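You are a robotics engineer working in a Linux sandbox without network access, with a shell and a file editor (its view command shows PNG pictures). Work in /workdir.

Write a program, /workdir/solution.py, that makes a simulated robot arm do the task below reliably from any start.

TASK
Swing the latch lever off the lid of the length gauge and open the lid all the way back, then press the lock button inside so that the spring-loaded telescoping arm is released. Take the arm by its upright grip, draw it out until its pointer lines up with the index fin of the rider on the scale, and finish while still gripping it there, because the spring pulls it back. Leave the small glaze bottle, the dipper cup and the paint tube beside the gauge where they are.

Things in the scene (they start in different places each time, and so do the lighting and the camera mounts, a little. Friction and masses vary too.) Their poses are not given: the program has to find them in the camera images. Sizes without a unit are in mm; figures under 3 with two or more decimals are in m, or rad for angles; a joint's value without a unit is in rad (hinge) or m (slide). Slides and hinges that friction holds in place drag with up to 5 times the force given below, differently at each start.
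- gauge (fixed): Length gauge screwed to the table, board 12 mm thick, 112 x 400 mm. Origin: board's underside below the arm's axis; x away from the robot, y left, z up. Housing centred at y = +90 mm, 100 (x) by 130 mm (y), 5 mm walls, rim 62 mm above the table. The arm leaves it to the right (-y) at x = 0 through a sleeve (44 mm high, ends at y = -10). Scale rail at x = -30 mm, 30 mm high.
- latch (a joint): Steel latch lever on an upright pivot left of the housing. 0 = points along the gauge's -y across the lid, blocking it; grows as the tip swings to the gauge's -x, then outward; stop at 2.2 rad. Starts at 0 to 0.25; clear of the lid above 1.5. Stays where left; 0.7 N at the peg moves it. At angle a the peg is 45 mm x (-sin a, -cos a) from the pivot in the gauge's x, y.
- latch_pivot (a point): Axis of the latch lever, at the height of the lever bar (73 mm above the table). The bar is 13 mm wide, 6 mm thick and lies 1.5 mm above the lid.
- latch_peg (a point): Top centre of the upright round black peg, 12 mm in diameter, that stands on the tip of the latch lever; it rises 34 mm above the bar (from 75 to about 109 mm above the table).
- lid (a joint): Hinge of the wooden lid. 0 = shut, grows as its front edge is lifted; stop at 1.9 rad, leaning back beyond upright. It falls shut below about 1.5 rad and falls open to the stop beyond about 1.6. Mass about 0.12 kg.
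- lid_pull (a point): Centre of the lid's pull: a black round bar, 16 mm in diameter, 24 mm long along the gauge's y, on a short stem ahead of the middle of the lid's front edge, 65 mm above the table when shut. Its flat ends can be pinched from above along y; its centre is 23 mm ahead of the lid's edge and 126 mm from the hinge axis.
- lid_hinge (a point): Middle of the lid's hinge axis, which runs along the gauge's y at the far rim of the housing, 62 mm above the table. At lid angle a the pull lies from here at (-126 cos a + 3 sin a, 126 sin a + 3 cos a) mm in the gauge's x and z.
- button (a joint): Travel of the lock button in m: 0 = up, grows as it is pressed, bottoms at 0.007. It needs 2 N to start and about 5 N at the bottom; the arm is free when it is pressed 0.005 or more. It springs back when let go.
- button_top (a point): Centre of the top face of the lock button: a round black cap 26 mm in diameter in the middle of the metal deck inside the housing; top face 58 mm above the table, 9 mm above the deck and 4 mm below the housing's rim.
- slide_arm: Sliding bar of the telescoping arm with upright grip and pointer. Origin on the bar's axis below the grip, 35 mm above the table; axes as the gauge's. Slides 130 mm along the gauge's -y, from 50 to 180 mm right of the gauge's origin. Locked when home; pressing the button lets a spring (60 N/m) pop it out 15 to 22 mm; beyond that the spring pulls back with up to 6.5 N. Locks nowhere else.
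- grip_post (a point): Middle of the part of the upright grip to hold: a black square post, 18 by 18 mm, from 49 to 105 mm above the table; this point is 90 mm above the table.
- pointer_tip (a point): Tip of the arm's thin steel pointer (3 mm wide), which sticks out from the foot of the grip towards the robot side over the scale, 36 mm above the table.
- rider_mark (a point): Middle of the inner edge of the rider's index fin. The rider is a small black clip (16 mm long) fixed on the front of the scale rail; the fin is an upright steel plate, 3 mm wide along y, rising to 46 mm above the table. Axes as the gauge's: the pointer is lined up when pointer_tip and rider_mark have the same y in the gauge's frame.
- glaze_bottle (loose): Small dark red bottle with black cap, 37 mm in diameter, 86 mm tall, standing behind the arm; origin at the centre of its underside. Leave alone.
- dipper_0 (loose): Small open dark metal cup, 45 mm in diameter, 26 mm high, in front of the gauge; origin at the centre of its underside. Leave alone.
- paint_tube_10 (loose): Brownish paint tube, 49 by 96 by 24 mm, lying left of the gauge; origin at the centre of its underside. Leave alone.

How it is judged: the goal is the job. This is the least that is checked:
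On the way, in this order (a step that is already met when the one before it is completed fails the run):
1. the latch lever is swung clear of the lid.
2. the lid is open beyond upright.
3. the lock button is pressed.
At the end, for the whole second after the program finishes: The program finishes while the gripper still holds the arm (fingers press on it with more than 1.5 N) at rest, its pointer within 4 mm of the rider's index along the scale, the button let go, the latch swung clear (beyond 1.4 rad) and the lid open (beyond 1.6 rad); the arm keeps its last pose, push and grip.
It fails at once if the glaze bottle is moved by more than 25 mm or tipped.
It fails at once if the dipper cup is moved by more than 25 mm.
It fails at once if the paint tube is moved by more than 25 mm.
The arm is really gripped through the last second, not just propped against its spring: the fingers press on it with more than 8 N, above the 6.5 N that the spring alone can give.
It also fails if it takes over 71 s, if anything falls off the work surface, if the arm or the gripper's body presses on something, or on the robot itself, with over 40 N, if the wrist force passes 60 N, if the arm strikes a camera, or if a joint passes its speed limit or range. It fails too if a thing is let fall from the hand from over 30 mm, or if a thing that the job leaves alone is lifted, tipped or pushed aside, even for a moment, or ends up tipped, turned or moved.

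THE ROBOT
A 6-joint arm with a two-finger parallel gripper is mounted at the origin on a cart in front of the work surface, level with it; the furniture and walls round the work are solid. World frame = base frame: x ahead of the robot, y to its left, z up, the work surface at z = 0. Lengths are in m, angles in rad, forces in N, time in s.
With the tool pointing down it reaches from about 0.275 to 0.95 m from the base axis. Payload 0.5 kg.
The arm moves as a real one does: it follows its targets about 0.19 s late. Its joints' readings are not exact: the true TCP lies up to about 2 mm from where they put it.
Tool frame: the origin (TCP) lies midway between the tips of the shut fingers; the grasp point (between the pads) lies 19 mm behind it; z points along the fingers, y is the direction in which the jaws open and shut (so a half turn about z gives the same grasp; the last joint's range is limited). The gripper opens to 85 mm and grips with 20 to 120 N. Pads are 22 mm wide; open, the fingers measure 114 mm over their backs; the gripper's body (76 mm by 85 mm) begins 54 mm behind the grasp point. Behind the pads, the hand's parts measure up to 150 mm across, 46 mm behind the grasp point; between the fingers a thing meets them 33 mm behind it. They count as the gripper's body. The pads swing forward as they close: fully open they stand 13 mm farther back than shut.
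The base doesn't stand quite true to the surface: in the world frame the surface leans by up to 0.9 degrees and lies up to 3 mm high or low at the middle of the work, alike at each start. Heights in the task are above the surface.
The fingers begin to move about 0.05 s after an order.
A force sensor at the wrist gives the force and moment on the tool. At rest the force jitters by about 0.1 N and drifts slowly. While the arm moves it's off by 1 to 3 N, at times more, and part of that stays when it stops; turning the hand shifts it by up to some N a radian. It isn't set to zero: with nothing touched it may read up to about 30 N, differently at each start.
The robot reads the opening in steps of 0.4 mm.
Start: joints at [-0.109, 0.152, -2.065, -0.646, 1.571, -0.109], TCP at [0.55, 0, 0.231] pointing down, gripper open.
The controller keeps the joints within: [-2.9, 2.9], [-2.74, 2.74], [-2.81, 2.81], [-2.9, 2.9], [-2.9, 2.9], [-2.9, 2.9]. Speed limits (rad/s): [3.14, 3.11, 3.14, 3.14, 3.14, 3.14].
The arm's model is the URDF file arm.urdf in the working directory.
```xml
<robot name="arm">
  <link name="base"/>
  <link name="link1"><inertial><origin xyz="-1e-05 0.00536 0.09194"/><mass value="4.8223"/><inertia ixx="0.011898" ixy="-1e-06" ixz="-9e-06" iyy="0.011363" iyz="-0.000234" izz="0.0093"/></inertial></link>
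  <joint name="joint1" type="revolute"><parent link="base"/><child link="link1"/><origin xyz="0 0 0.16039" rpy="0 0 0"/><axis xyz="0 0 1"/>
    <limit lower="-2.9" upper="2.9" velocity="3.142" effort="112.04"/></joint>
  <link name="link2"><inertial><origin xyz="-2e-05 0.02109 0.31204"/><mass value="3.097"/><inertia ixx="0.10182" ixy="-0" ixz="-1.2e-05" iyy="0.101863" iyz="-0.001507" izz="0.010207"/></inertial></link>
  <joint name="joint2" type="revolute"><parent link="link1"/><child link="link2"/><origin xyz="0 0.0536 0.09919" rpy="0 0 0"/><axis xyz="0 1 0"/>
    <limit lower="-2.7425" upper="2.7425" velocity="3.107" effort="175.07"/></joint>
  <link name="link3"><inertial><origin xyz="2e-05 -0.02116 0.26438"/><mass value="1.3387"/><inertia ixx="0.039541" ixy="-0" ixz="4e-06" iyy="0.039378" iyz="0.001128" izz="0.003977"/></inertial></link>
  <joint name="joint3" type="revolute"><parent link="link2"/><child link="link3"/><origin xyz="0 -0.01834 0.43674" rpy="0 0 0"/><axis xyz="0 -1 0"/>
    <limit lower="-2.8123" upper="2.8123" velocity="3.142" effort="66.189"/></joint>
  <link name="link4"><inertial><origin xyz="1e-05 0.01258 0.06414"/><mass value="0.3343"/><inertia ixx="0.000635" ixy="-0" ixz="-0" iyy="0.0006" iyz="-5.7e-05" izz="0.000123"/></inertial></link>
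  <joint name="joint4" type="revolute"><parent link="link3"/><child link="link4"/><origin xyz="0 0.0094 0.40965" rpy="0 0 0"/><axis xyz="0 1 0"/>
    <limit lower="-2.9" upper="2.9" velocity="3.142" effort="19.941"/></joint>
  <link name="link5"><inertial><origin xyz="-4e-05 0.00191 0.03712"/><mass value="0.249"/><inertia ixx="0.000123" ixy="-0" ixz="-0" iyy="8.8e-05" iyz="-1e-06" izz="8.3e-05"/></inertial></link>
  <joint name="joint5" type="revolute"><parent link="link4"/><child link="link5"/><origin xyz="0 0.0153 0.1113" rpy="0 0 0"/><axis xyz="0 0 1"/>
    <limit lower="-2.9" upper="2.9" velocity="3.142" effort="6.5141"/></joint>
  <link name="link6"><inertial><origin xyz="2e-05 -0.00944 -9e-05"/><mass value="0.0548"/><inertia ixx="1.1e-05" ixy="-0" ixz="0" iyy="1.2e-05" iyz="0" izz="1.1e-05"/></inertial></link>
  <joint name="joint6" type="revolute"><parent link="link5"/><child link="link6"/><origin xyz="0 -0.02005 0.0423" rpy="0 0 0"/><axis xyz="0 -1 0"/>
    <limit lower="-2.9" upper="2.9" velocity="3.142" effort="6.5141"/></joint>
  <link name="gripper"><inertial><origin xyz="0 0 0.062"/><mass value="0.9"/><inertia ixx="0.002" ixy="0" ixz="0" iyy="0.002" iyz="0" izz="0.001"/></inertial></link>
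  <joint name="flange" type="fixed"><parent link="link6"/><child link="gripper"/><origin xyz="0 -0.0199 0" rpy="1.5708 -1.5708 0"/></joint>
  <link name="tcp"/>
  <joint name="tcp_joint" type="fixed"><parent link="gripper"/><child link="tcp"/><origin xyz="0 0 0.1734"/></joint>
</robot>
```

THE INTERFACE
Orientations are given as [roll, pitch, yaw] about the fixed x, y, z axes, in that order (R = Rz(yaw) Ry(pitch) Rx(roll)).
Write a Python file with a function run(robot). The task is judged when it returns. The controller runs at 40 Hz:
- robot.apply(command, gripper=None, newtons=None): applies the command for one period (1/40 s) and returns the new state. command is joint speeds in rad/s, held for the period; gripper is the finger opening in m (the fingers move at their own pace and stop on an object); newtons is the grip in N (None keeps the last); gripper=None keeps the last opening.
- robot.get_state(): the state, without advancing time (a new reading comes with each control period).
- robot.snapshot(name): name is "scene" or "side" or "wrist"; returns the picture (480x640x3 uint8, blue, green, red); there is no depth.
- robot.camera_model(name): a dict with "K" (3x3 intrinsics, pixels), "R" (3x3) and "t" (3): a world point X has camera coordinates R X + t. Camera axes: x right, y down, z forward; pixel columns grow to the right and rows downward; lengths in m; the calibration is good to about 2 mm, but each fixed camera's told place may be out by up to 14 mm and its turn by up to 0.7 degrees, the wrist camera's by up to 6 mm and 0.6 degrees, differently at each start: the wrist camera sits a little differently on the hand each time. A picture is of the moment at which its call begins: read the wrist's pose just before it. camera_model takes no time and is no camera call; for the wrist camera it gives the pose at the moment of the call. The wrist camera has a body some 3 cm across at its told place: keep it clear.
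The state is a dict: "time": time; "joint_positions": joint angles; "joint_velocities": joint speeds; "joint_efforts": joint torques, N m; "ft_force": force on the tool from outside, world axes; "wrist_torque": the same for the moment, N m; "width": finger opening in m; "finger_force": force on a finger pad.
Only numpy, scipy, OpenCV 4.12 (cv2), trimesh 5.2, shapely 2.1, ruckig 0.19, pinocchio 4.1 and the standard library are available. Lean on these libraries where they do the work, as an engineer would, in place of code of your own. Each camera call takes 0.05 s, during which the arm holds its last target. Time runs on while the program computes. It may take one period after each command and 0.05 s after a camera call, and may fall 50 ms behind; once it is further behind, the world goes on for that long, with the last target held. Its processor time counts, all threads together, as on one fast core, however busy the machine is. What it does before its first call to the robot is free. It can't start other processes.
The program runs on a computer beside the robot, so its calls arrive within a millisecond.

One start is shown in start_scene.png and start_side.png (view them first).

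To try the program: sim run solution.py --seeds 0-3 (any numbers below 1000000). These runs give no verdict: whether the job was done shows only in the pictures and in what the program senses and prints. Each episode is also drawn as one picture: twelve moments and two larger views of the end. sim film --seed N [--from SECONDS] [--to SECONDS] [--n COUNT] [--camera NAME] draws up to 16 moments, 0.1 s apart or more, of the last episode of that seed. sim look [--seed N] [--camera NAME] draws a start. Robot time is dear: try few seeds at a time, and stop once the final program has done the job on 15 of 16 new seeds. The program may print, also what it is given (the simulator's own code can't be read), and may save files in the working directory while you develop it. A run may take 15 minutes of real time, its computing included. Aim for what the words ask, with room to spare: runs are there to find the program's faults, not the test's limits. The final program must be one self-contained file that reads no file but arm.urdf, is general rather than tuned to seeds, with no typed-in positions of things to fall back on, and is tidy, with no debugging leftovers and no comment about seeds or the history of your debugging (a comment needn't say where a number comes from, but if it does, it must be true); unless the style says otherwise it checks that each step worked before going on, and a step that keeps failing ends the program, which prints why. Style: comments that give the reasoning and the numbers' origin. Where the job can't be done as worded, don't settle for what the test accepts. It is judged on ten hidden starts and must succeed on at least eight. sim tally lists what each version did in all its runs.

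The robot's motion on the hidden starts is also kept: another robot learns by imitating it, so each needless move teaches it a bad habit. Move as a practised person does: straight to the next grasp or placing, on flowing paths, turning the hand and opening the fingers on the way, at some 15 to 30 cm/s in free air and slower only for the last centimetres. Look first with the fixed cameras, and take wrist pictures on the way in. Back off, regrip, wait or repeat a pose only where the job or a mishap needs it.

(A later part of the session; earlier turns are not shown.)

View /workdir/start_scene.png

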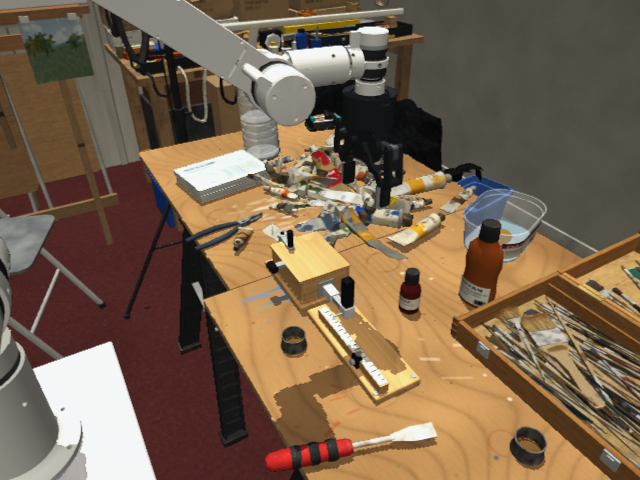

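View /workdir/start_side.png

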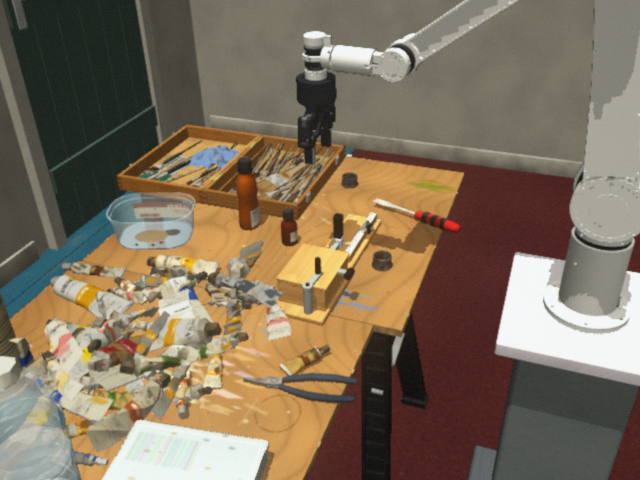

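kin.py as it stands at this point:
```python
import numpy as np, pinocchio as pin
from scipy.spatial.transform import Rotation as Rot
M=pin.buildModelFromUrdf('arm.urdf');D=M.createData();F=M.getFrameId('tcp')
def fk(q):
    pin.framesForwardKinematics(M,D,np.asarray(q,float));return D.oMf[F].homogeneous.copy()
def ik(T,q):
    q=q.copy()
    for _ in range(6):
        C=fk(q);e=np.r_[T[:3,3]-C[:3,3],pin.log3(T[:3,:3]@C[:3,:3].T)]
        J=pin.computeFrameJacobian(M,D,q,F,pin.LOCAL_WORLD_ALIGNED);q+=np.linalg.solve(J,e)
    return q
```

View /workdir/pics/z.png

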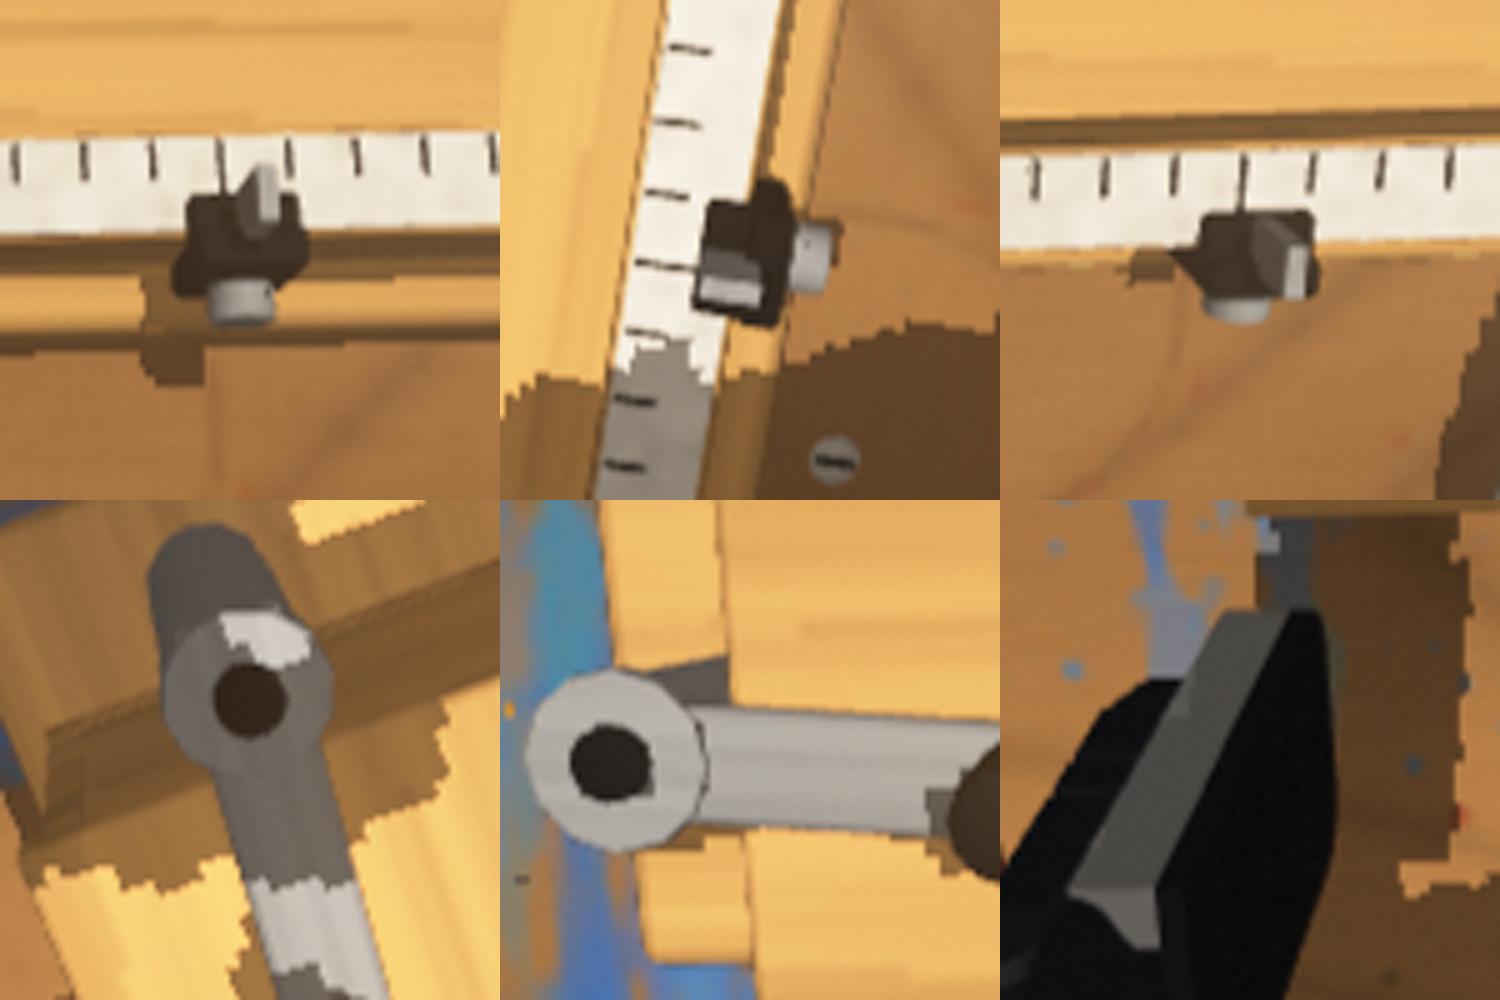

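```bash
cd /workdir; cat > vis.py <<'E'
import numpy as np, cv2
from kin import *
MM=1e-3
def rot(v): return cv2.Rodrigues(np.asarray(v,float))[0]
def frame(p=(0,0,0),r=(0,0,0)):
    T=np.eye(4);T[:3,:3]=rot(r);T[:3,3]=p;return T
def move(T,P): return P@T[:3,:3].T+T[:3,3]
DIM=dict(hx=50,lx0=-53,lx1=50,ly0=25,ly1=155,lz=68.5,px=-22,py=167,pz=79,pr=4,hr=10,hz=77,
 sx0=-37,sx1=-23,sy0=-205,sy1=-17,sz=30.3,bx0=-45,bx1=37,by0=-207,by1=10,cx0=-56,cx1=56,cy0=19,cy1=183,
 vx=9,vy=-10,postw=9,postz=105,pegz=109,pegr=6,rx0=-42,rx1=-31,rz=33,rw=8,rx2=-43,rx3=-38,rz0=18,rw2=9,fx0=-40,fx1=-32,pullr=8,pullw=12,pullx=-126,
 s1x=30,s1y=-4,s2y=-200,sr=4,padw=42.7,padz=-13,padx=11,padt=7.5,padl=37.5,barw=6.5)
def solids(d):
    g=type('d',(),d)
    px,py=g.px,g.py;h=g.hx
    return [
 ('lid','box','wood',(g.lx0-h,g.lx1-h),(g.ly0-90,g.ly1-90),(g.lz-62,g.lz-62)),
 ('lid','box',None,(g.lx0-h+1,g.lx1-h-1),(-64,64),(0,5.5)),
 ('lid','cyly','black',(g.pullx-g.pullr,g.pullx+g.pullr),(-g.pullw,g.pullw),(3-g.pullr,3+g.pullr)),
 ('lid','box',None,(-120,-103),(-6,6),(0,6)),
 ('base','box',None,(-50,50),(25,155),(12,62)),
 ('base','box','wood',(g.bx0,g.bx1),(g.by0,g.by1),(12,12)),
 ('base','box','wood',(g.cx0,g.cx1),(g.cy0,g.cy1),(12,12)),
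 ('base','box','steel',(g.sx0,g.sx1),(g.sy0,g.sy1),(g.sz,g.sz)),
 ('base','box',None,(-38,-22),(-206,-16),(12,29)),
 ('base','box',None,(-11,11),(-10,25),(24,44)),
 ('base','cylz','steel',(g.s1x-g.sr,g.s1x+g.sr),(g.s1y-g.sr,g.s1y+g.sr),(13,13)),
 ('base','cylz','steel',(g.s1x-g.sr,g.s1x+g.sr),(g.s2y-g.sr,g.s2y+g.sr),(13,13)),
 ('base','cylz',None,(px-8,px+8),(py-8,py+8),(12,70)),
 ('latch','cylz','black',(-g.pr,g.pr),(-g.pr,g.pr),(g.pz,g.pz)),
 ('latch','box','steel',(-g.barw,g.barw),(-53,-10),(70,76)),
 ('latch','cylz',None,(-10,10),(-10,10),(70,77)),
 ('latch','cylz','black',(-g.pegr,g.pegr),(-45-g.pegr,-45+g.pegr),(76,g.pegz)),
 ('arm','box','black',(-g.postw,g.postw),(-g.postw,g.postw),(49,g.postz)),
 ('arm','box',None,(-8,8),(0,45),(29,41)),
 ('arm','box',None,(-28,0),(-1.5,1.5),(35,37)),
 ('rider','box','black',(g.rx0,g.rx1),(-g.rw,g.rw),(30,g.rz)),
 ('rider','box',None,(g.rx2,g.rx3),(-g.rw2,g.rw2),(g.rz0,31)),
 ('rider','box',None,(g.fx0,g.fx1),(-1.5,1.5),(33,46)),
 ('hand','box','pad',(-g.padx,g.padx),(g.padw,g.padw+g.padt),(g.padz-g.padl,g.padz)),
 ('hand','box','pad',(-g.padx,g.padx),(-g.padw-g.padt,-g.padw),(g.padz-g.padl,g.padz)),
 ]
def outline(kind,lim,n=None):
    """points, tangents and the outward normals of the two faces meeting there"""
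    lim=np.array(lim,float)*MM;c=lim.mean(1);h=(lim[:,1]-lim[:,0])/2;E=np.eye(3);out=[]
    def line(mid,ax,n1,n2,cnt):
        for u in (np.arange(cnt)+.5)/cnt*2-1: out.append((mid+u*max(h[ax]-.001,0)*E[ax],E[ax],n1,n2))
    cnt=n if n is not None else np.clip(np.round(h/.0015),0,20).astype(int)
    if kind=='box':
        for ax in range(3):
            i,j=(ax+1)%3,(ax+2)%3
            for a in(-1,1):
                for b in(-1,1):
                    line(c+a*h[i]*E[i]+b*h[j]*E[j],ax,a*E[i],b*E[j],cnt[ax])
    else:
        ax='xyz'.index(kind[-1]);i,j=(ax+1)%3,(ax+2)%3
        for t in np.arange(24)*np.pi/12:
            r=np.cos(t)*E[i]+np.sin(t)*E[j];r2=np.cos(t+np.pi/12)*E[i]+np.sin(t+np.pi/12)*E[j];r1=np.cos(t-np.pi/12)*E[i]+np.sin(t-np.pi/12)*E[j]
            for a in(-1,1): out.append((c+h[i]*r+a*h[ax]*E[ax],np.cross(E[ax],r),r,a*E[ax]))
            line(c+h[i]*r,ax,r+r1,r+r2,cnt[ax])
    return np.array(out),cnt
PARTS=['base','lid','latch','arm','rider','hand']
MAT={'black':(0,0,-1),'steel':(1.5,0,-.6),'wood':(0,1,0),'pad':(0,0,-1)}
class Model:
    def __init__(s,d,like=None):
        s.d=d;S=solids(d);s.S=S;e=[];own=[];s.cnt={}
        for k,(part,kind,mat,*lim) in enumerate(S):
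            if mat:
                o,s.cnt[k]=outline(kind,lim,like.cnt[k] if like else None);e.append(o);own+=[k]*len(o)
        s.e=np.concatenate(e);s.own=np.array(own);s.spart=np.array([PARTS.index(x[0]) for x in S]);s.part=s.spart[s.own]
        s.lim=np.array([x[3:] for x in S],float)*MM;s.mat=np.array([MAT.get(x[2],(0,0,0)) for x in S],np.float32)[s.own]
    def frames(s,x,tcp):
        G=frame(x[:3],x[3:6]);d=s.d
        return np.array([G,G@frame((d['hx']*MM,.09,.062),(0,x[13],0)),G@frame((d['px']*MM,d['py']*MM,0),(0,0,-x[12])),G@frame((0,x[14],0)),G@frame((0,x[15],0)),tcp])
    def tocam(s,x,v): return frame(x[6:9],x[9:12])@v['C']@s.frames(x,v['tcp'])
    def project(s,x,v,idx,P=None):
        T=s.tocam(x,v)[s.part[idx]];P=s.e[idx,0] if P is None else P
        X=(np.einsum('nij,nj->ni',T[:,:3,:3],P)+T[:,:3,3])@v['K'].T;return X[:,:2]/X[:,2:]
    def measure(s,x,v,reach,parts=range(6)):
        T=s.tocam(x,v);Ti=np.linalg.inv(T);eye=Ti[:,:3,3]
        ray=eye[s.part]-s.e[:,0]
        idx=np.flatnonzero((np.einsum('ni,ni->n',ray,s.e[:,2])*np.einsum('ni,ni->n',ray,s.e[:,3])<0)&np.isin(s.part,list(parts)))
        Tn=T[s.part[idx]];X=np.einsum('nij,nj->ni',Tn[:,:3,:3],s.e[idx,0])+Tn[:,:3,3]
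        w=v['w']/2;z=-.013*(v['w']/.085)**2
        lim=np.concatenate([s.lim[:-2],[[(-.014,.014),(w-.002,w+.016),(-.07,z+.003)],[(-.014,.014),(-w-.016,-w+.002),(-.07,z+.003)]]])
        dirs=np.einsum('sij,nj->sni',Ti[s.spart,:3,:3],X);o=eye[s.spart][:,None]
        with np.errstate(all='ignore'):
            a=(lim[:,None,:,0]-.0007-o)/dirs;b=(lim[:,None,:,1]+.0007-o)/dirs
        t0=np.minimum(a,b).max(2);t1=np.maximum(a,b).min(2)
        hid=(t0<t1)&(t0<1-.003/np.linalg.norm(X,axis=1))&(t1>0);hid[s.own[idx],np.arange(len(idx))]=False
        idx=idx[~hid.any(0)]
        uv=s.project(x,v,idx);t=s.project(x,v,idx,s.e[idx,0]+1e-3*s.e[idx,1])-uv
        t/=np.linalg.norm(t,axis=1)[:,None];n=t[:,::-1]*(1,-1)
        c=s.project(x,v,idx,s.lim[s.own[idx]].mean(2));n*=np.sign(((uv-c)*n).sum(1))[:,None]
        ok=(uv[:,0]>8)&(uv[:,0]<632)&(uv[:,1]>8)&(uv[:,1]<np.where(s.part[idx]==5,400,350))
        idx,uv,n,t=idx[ok],uv[ok],n[ok],t[ok]
        k=np.arange(-reach-2,reach+3);pts=(uv[:,None]+k[:,None]*n[:,None]).astype(np.float32)
        f=np.einsum('nkc,nc->nk',cv2.remap(v['img'],pts,None,cv2.INTER_LINEAR,borderMode=cv2.BORDER_REPLICATE).astype(np.float32),s.mat[idx])
        g=f[:,:-2]-f[:,2:];k=k[1:-1]
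        j=np.argmax((g*(1-.5*(k/(reach+1))**2))[:,1:-1],1)+1;r=np.arange(len(j));a,b,c=g[r,j-1],g[r,j],g[r,j+1]
        ok=(b>10)&(b>=a)&(b>=c);off=k[j]+.5*(a-c)/np.minimum(a-2*b+c,-1e-3)
        return idx[ok],(uv+off[:,None]*n)[ok],n[ok],idx
def view(s,m,img):
    C=np.eye(4);C[:3,:3]=m['R'];C[:3,3]=m['t']
    return dict(C=C,K=np.array(m['K']),img=img,tcp=fk(s['joint_positions']),w=s['width'])
def draw(Mo,x,v,sc=2,reach=3):
    idx,p,n,al=Mo.measure(x,v,reach,range(6) if v['w']>.084 else range(5));im=cv2.resize(v['img'],None,fx=sc,fy=sc,interpolation=cv2.INTER_CUBIC)
    for q in Mo.project(x,v,al):cv2.circle(im,tuple(np.round((q+.5)*sc-.5).astype(int).tolist()),1,(0,255,0),-1)
    return im
E
cat > fitdim.py <<'E'
from vis import *
import pickle,json
from scipy.optimize import least_squares
np.set_printoptions(precision=2,suppress=True,linewidth=150)
log,shots=pickle.load(open('data/survey.pkl','rb'))
V=[view(s,m,im) for t,n,s,m,im in shots if n=='wrist']
x=np.zeros(16);x[:2]=.5375,-.052;x[5]=.027;x[12]=.08;x[14]=-.05;x[15]=-.133
free='lx0 lx1 ly0 ly1 px py pz pr sx0 sx1 sy0 sy1 bx0 bx1 by0 by1 cx0 cx1 cy0 cy1 postw pegr rx1 rz rw pullr pullw pullx s1x s1y s2y sr padw padz padx padt barw postz pegz lz sz'.split()
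d=dict(DIM);M0=Model(d);nv=len(V)
p0=np.r_[x,[d[k] for k in free],np.zeros(6*nv)];p=p0.copy()
sig=np.r_[.02,.02,.003,.01,.01,.1,[.004]*3,[.006]*3,.1,1e-4,1e-4,.02,[5]*len(free),([.0005]*3+[.001]*3)*nv]
for k in('pullx','postz','pegz','lz','sz','padx'):sig[16+free.index(k)]=.3
cache={}
def un(p):
    key=p[16:16+len(free)].tobytes()
    if key not in cache:cache[key]=Model({**DIM,**dict(zip(free,p[16:]))},M0)
    xs=[]
    for i in range(nv):
        x=p[:16].copy();x[:6]+=p[16+len(free)+6*i:][:6];xs.append(x)
    return cache[key],xs
for reach in(14,10,7,5,3,2):
    Mo,xs=un(p);ms=[Mo.measure(xs[i],v,reach,range(6) if v['w']>.084 else range(5)) for i,v in enumerate(V)]
    def res(p):
        Mo,xs=un(p);return np.concatenate([((Mo.project(xs[i],v,m[0])-m[1])*m[2]).sum(1) for i,(v,m) in enumerate(zip(V,ms))])
    J=np.array([(res(p+e*1e-3)-res(p))/1e-3 for e in np.diag(sig)]).T;r=res(p);dz=np.zeros(len(p));z=(p-p0)/sig
    for _ in range(10):
        w=1/(1+((r+J@dz)/(reach*.2))**2)/(reach*.4)**2
        dz=-np.linalg.solve(J.T*w@J+np.eye(len(p)),J.T*w@r+z)
    p=p+dz*sig;print(reach,np.median(abs(res(p))),p[:16]*1000)
Mo,xs=un(p);print({k:round(float(Mo.d[k]),1) for k in free});print(p[16+len(free):].reshape(-1,6)*1000)
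im=[draw(Mo,xs[i],V[i],2)[:850] for i in (0,2,4,10)]
cv2.imwrite('pics/m0.png',np.vstack([np.hstack(im[:2]),np.hstack(im[2:])]))
E
time python3 fitdim.py
```

View /workdir/pics/m0.png

```text
14 0.45436768111918346 [ 538.09  -56.06   -2.87    6.23   10.     15.13   -3.67    2.11   -1.33   -2.88   -2.55   -6.71   78.13    0.    -50.02 -131.35]
10 0.29047037228846867 [ 538.17  -56.15   -2.95    7.53   10.48   14.64   -4.18    2.61   -1.44   -1.65   -1.27   -7.1    79.53    0.    -50.03 -131.35]
7 0.2525982696872447 [ 538.05  -56.11   -2.94    7.9    10.71   14.76   -4.3     2.53   -1.57   -1.68   -0.9    -7.13   80.06    0.    -50.04 -131.29]
5 0.23311389945067817 [ 538.01  -56.02   -3.06    8.4    10.29   15.4    -4.3     2.51   -1.83   -1.68   -0.88   -6.91   80.54    0.    -50.06 -131.33]
3 0.20778773036779047 [ 538.    -55.94   -3.06    8.9     9.7    15.82   -4.25    2.55   -1.88   -1.51   -1.02   -6.77   80.86    0.    -50.07 -131.4 ]
2 0.18493331452872722 [ 538.04  -55.88   -3.      9.36    8.9    16.11   -4.21    2.6    -1.83   -1.27   -1.19   -6.76   80.88    0.01  -50.08 -131.37]
{'lx0': -52.2, 'lx1': 52.4, 'ly0': 24.7, 'ly1': 155.4, 'px': -19.9, 'py': 167.1, 'pz': 79.3, 'pr': 4.3, 'sx0': -36.3, 'sx1': -22.2, 'sy0': -206.3, 'sy1': -16.9, 'bx0': -45.7, 'bx1': 35.9, 'by0': -212.6, 'by1': 9.7, 'cx0': -54.7, 'cx1': 55.7, 'cy0': 20.3, 'cy1': 183.9, 'postw': 8.2, 'pegr': 5.9, 'rx1': -31.4, 'rz': 35.0, 'rw': 7.8, 'pullr': 7.7, 'pullw': 11.4, 'pullx': -125.8, 's1x': 28.7, 's1y': -9.6, 's2y': -204.2, 'sr': 4.3, 'padw': 42.2, 'padz': -12.9, 'padx': 11.0, 'padt': 9.4, 'barw': 6.0, 'postz': 104.7, 'pegz': 108.7, 'lz': 67.6, 'sz': 30.3}
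[[ 0.08  0.16  0.01 -0.1   0.16  0.1 ]
 [ 0.2  -0.07 -0.01 -0.23  0.26  0.12]
 [ 0.32  0.11 -0.27  0.31  0.03 -0.58]
 [ 0.17  0.11 -0.03  0.13 -0.01 -0.17]
 [-0.23  0.18 -0.16 -0.81 -0.29 -0.43]
 [-0.17  0.13 -0.15 -0.32 -0.31 -0.26]
 [-0.03 -0.15  0.11  0.51  0.    0.34]
 [-0.05 -0.02 -0.    0.35  0.03 -0.12]
 [ 0.07 -0.13 -0.09  0.04 -0.    0.39]
 [-0.13  0.14  0.47  0.08 -0.01  0.44]
 [-0.22 -0.45  0.05  0.14  0.22  0.17]]

real	0m5.349s
user	0m7.867s
sys	0m0.148s
```

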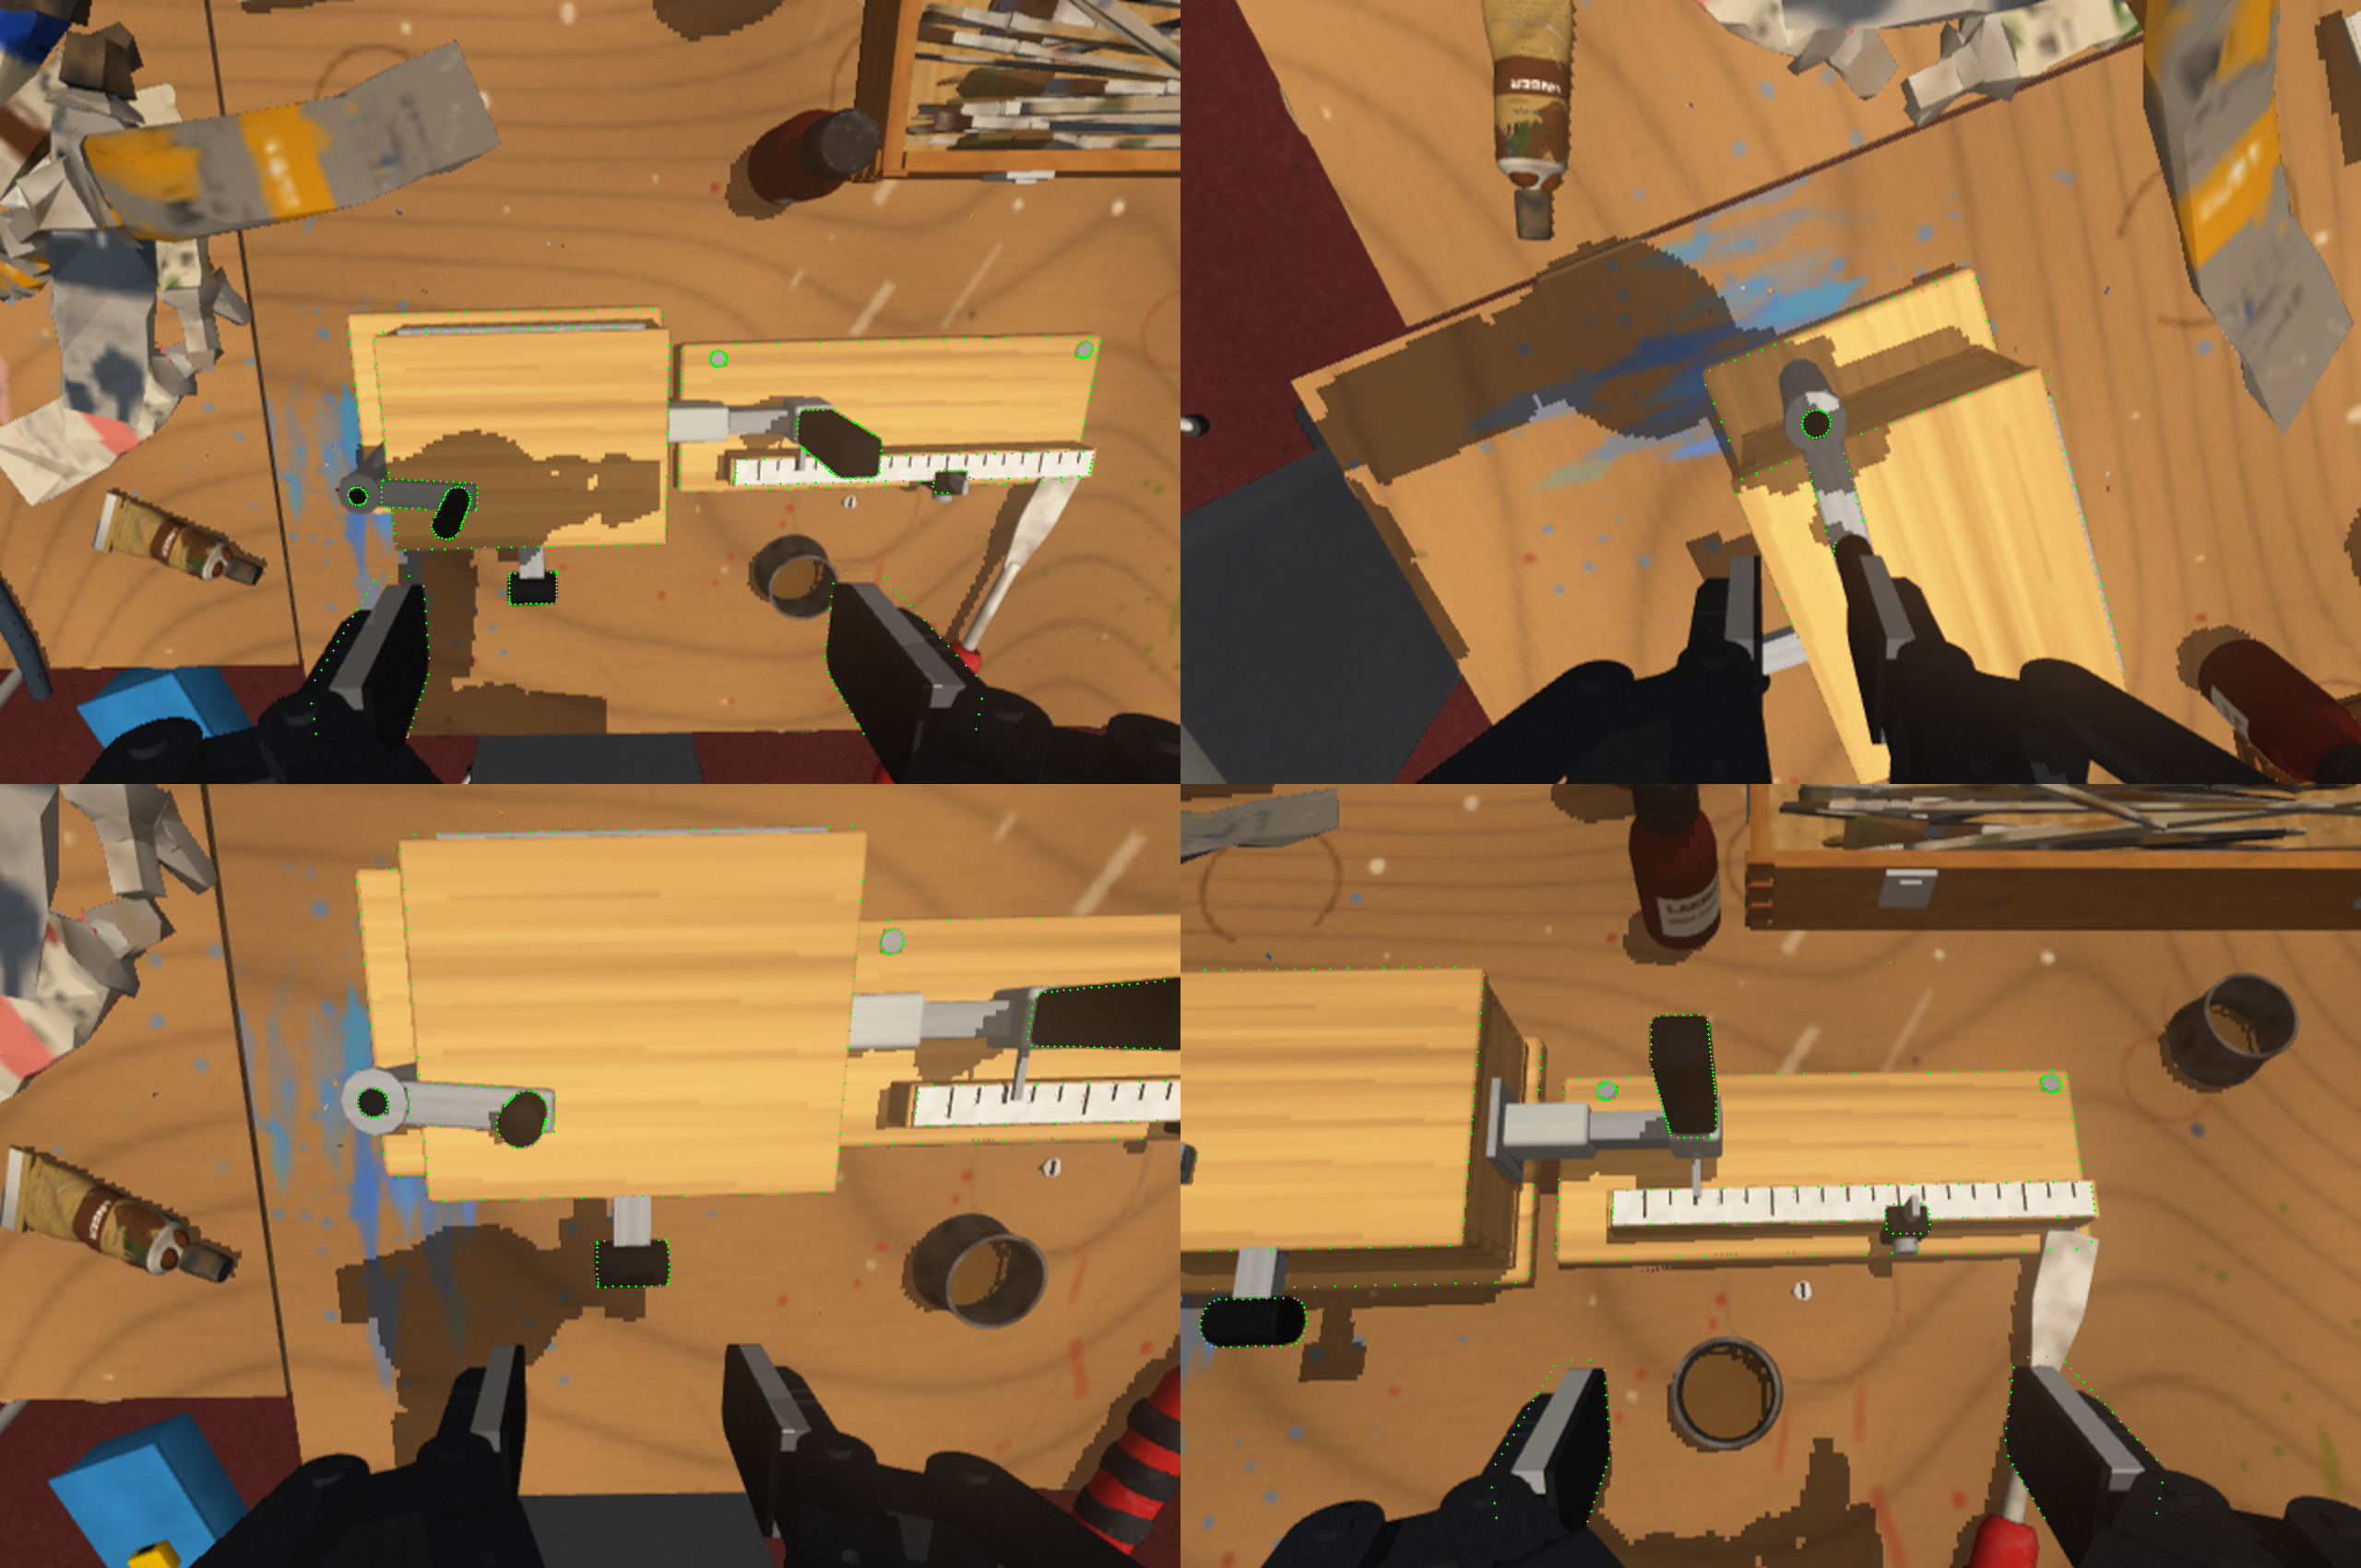

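```bash
cd /workdir; python3 - <<'E'
s=open('vis.py').read()
s=s.replace("PARTS=","""DIM.update({'lx0': -52.2, 'lx1': 50, 'px': -20, 'py': 167.1, 'pz': 79.3, 'pr': 4.3, 'sx0': -36.3, 'sx1': -22.2, 'sy0': -206.3, 'sy1': -16.9, 'bx0': -45.7, 'bx1': 35.9, 'by0': -212.6, 'by1': 9.7, 'cx0': -54.7, 'cx1': 55.7, 'cy0': 20.3, 'cy1': 183.9, 'postw': 8.2,'s1x': 28.7, 's1y': -9.6, 's2y': -204.2, 'sr': 4.3,'padt':6.5,'padx':9,'padx0':-11,'padl':28,'lz':68,'rz':34})
PARTS=""")
s=s.replace("(-g.padx,g.padx)","(g.padx0,g.padx)").replace("'wood':(0,1,0)","'wood':(-.5,1.2,0)")
open('vis.py','w').write(s)
s=open('fitdim.py').read()
s=s.replace("'sz','padx')","'sz')").replace("padx padt","padx padx0 padt").replace("in(14,10,7,5,3,2)","in(10,7,5,4,3,3,2,2)").replace("x[:2]=.5375,-.052;x[5]=.027","x[:12]=np.array([538.04,-55.88,-3,9.36,8.9,16.11,-4.21,2.6,-1.83,-1.27,-1.19,-6.76])/1000").replace("p=p0.copy()","p=p0.copy();p0[2:5]=0;p0[6:12]=0").replace("in(10,7,5,","in(5,")
s=s.replace("im=[draw(Mo,xs[i],V[i],2)[:850] for i in (0,2,4,10)]","im=[draw(Mo,xs[i],V[i],3)[b:b+500,450:1700] for i,b in ((0,850),(10,850),(0,450),(4,50))]")
open('fitdim.py','w').write(s)
E
python3 fitdim.py
```

View /workdir/pics/m0.png

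```text
5 0.2422863098749896 [ 538.39  -55.39   -2.73   10.86    5.43   16.98   -3.86    2.31   -1.59   -2.06   -1.04   -5.7    78.55    0.    -50.05 -131.55]
4 0.2060768694580455 [ 538.39  -55.34   -2.72   11.08    4.72   17.14   -3.84    2.28   -1.62   -2.09   -1.     -5.61   78.46    0.    -50.06 -131.54]
3 0.191352246339358 [ 538.42  -55.27   -2.71   11.36    4.51   17.47   -3.82    2.37   -1.62   -1.79   -0.97   -5.39   78.28    0.    -50.07 -131.61]
3 0.19126045949377476 [ 538.46  -55.28   -2.7    11.23    4.39   17.52   -3.82    2.4    -1.59   -1.69   -0.97   -5.38   78.14    0.    -50.07 -131.66]
2 0.17391774062176965 [ 538.45  -55.18   -2.65   11.59    4.55   17.94   -3.8     2.55   -1.51   -1.18   -0.88   -5.1    78.32    0.    -50.09 -131.73]
2 0.17282791651351534 [ 538.49  -55.18   -2.63   11.59    4.5    17.99   -3.78    2.61   -1.45   -1.03   -0.97   -5.07   78.42    0.    -50.09 -131.78]
{'lx0': -52.2, 'lx1': 50.6, 'ly0': 24.7, 'ly1': 155.5, 'px': -19.9, 'py': 167.2, 'pz': 79.0, 'pr': 4.3, 'sx0': -36.6, 'sx1': -22.4, 'sy0': -206.7, 'sy1': -17.0, 'bx0': -46.1, 'bx1': 35.6, 'by0': -213.0, 'by1': 9.6, 'cx0': -55.1, 'cx1': 55.5, 'cy0': 20.1, 'cy1': 183.7, 'postw': 8.2, 'pegr': 5.9, 'rx1': -31.8, 'rz': 32.9, 'rw': 8.1, 'pullr': 7.7, 'pullw': 11.4, 'pullx': -125.9, 's1x': 28.4, 's1y': -9.7, 's2y': -204.6, 'sr': 4.3, 'padw': 43.6, 'padz': -9.1, 'padx': 6.8, 'padx0': -13.7, 'padt': 8.0, 'barw': 6.0, 'postz': 104.6, 'pegz': 108.6, 'lz': 67.7, 'sz': 30.3}
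[[ 0.06  0.16 -0.15 -0.18  0.06 -0.01]
 [ 0.05 -0.1  -0.12 -0.49  0.26  0.08]
 [ 0.33  0.11  0.18  0.38  0.15  0.02]
 [ 0.15  0.14  0.19  0.23  0.04  0.11]
 [-0.07  0.24 -0.21 -0.74 -0.13 -0.66]
 [-0.11  0.17 -0.22 -0.55 -0.02 -0.28]
 [-0.2  -0.15  0.01  0.53 -0.05  0.15]
 [-0.12 -0.06 -0.21  0.24 -0.21  0.02]
 [ 0.25 -0.18 -0.04  0.    0.03  0.41]
 [-0.01  0.07  0.36  0.02  0.03  0.41]
 [-0.32 -0.4   0.13  0.67 -0.11 -0.24]]
```

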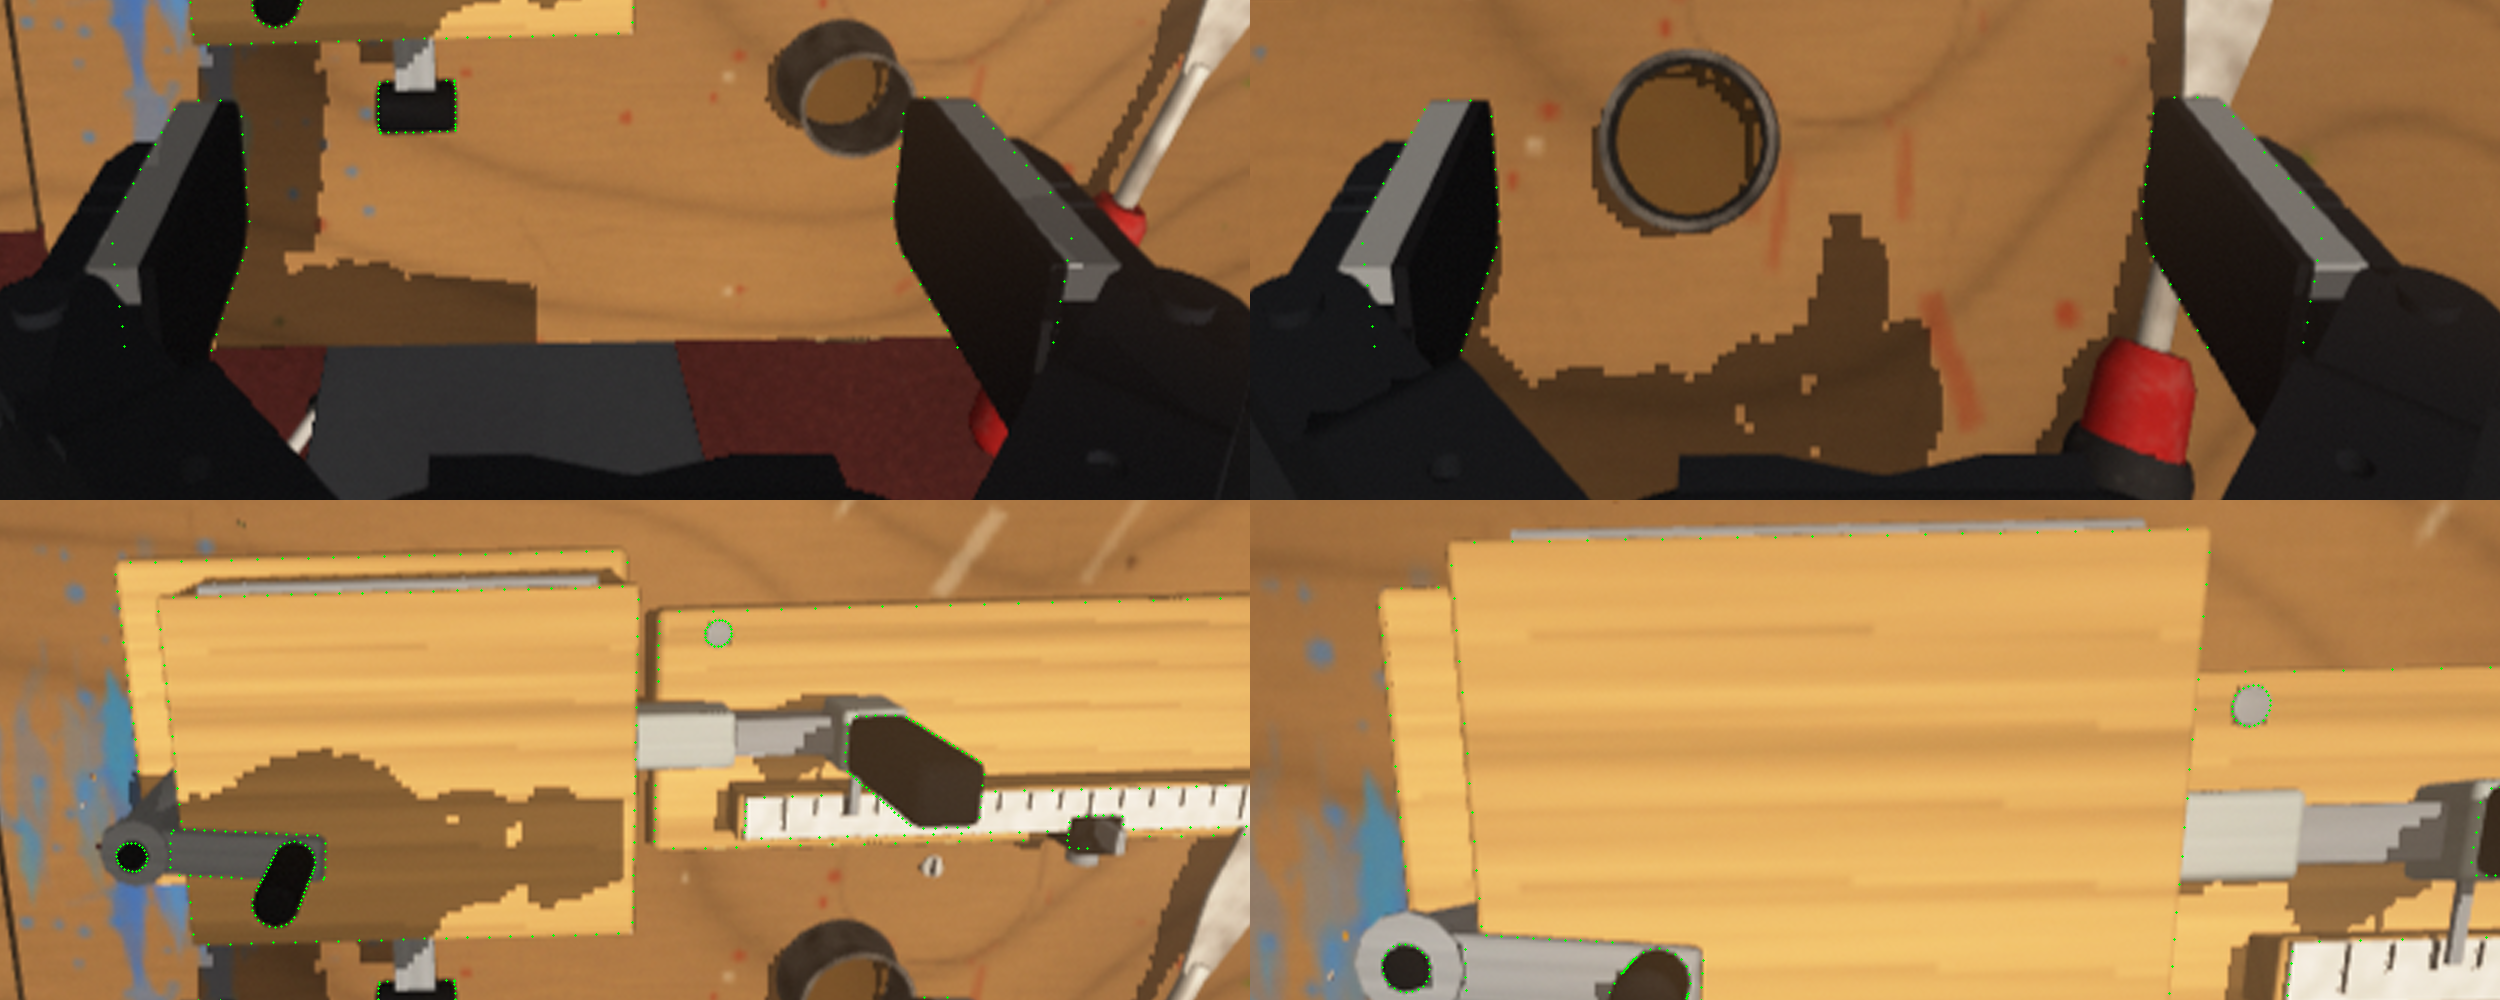

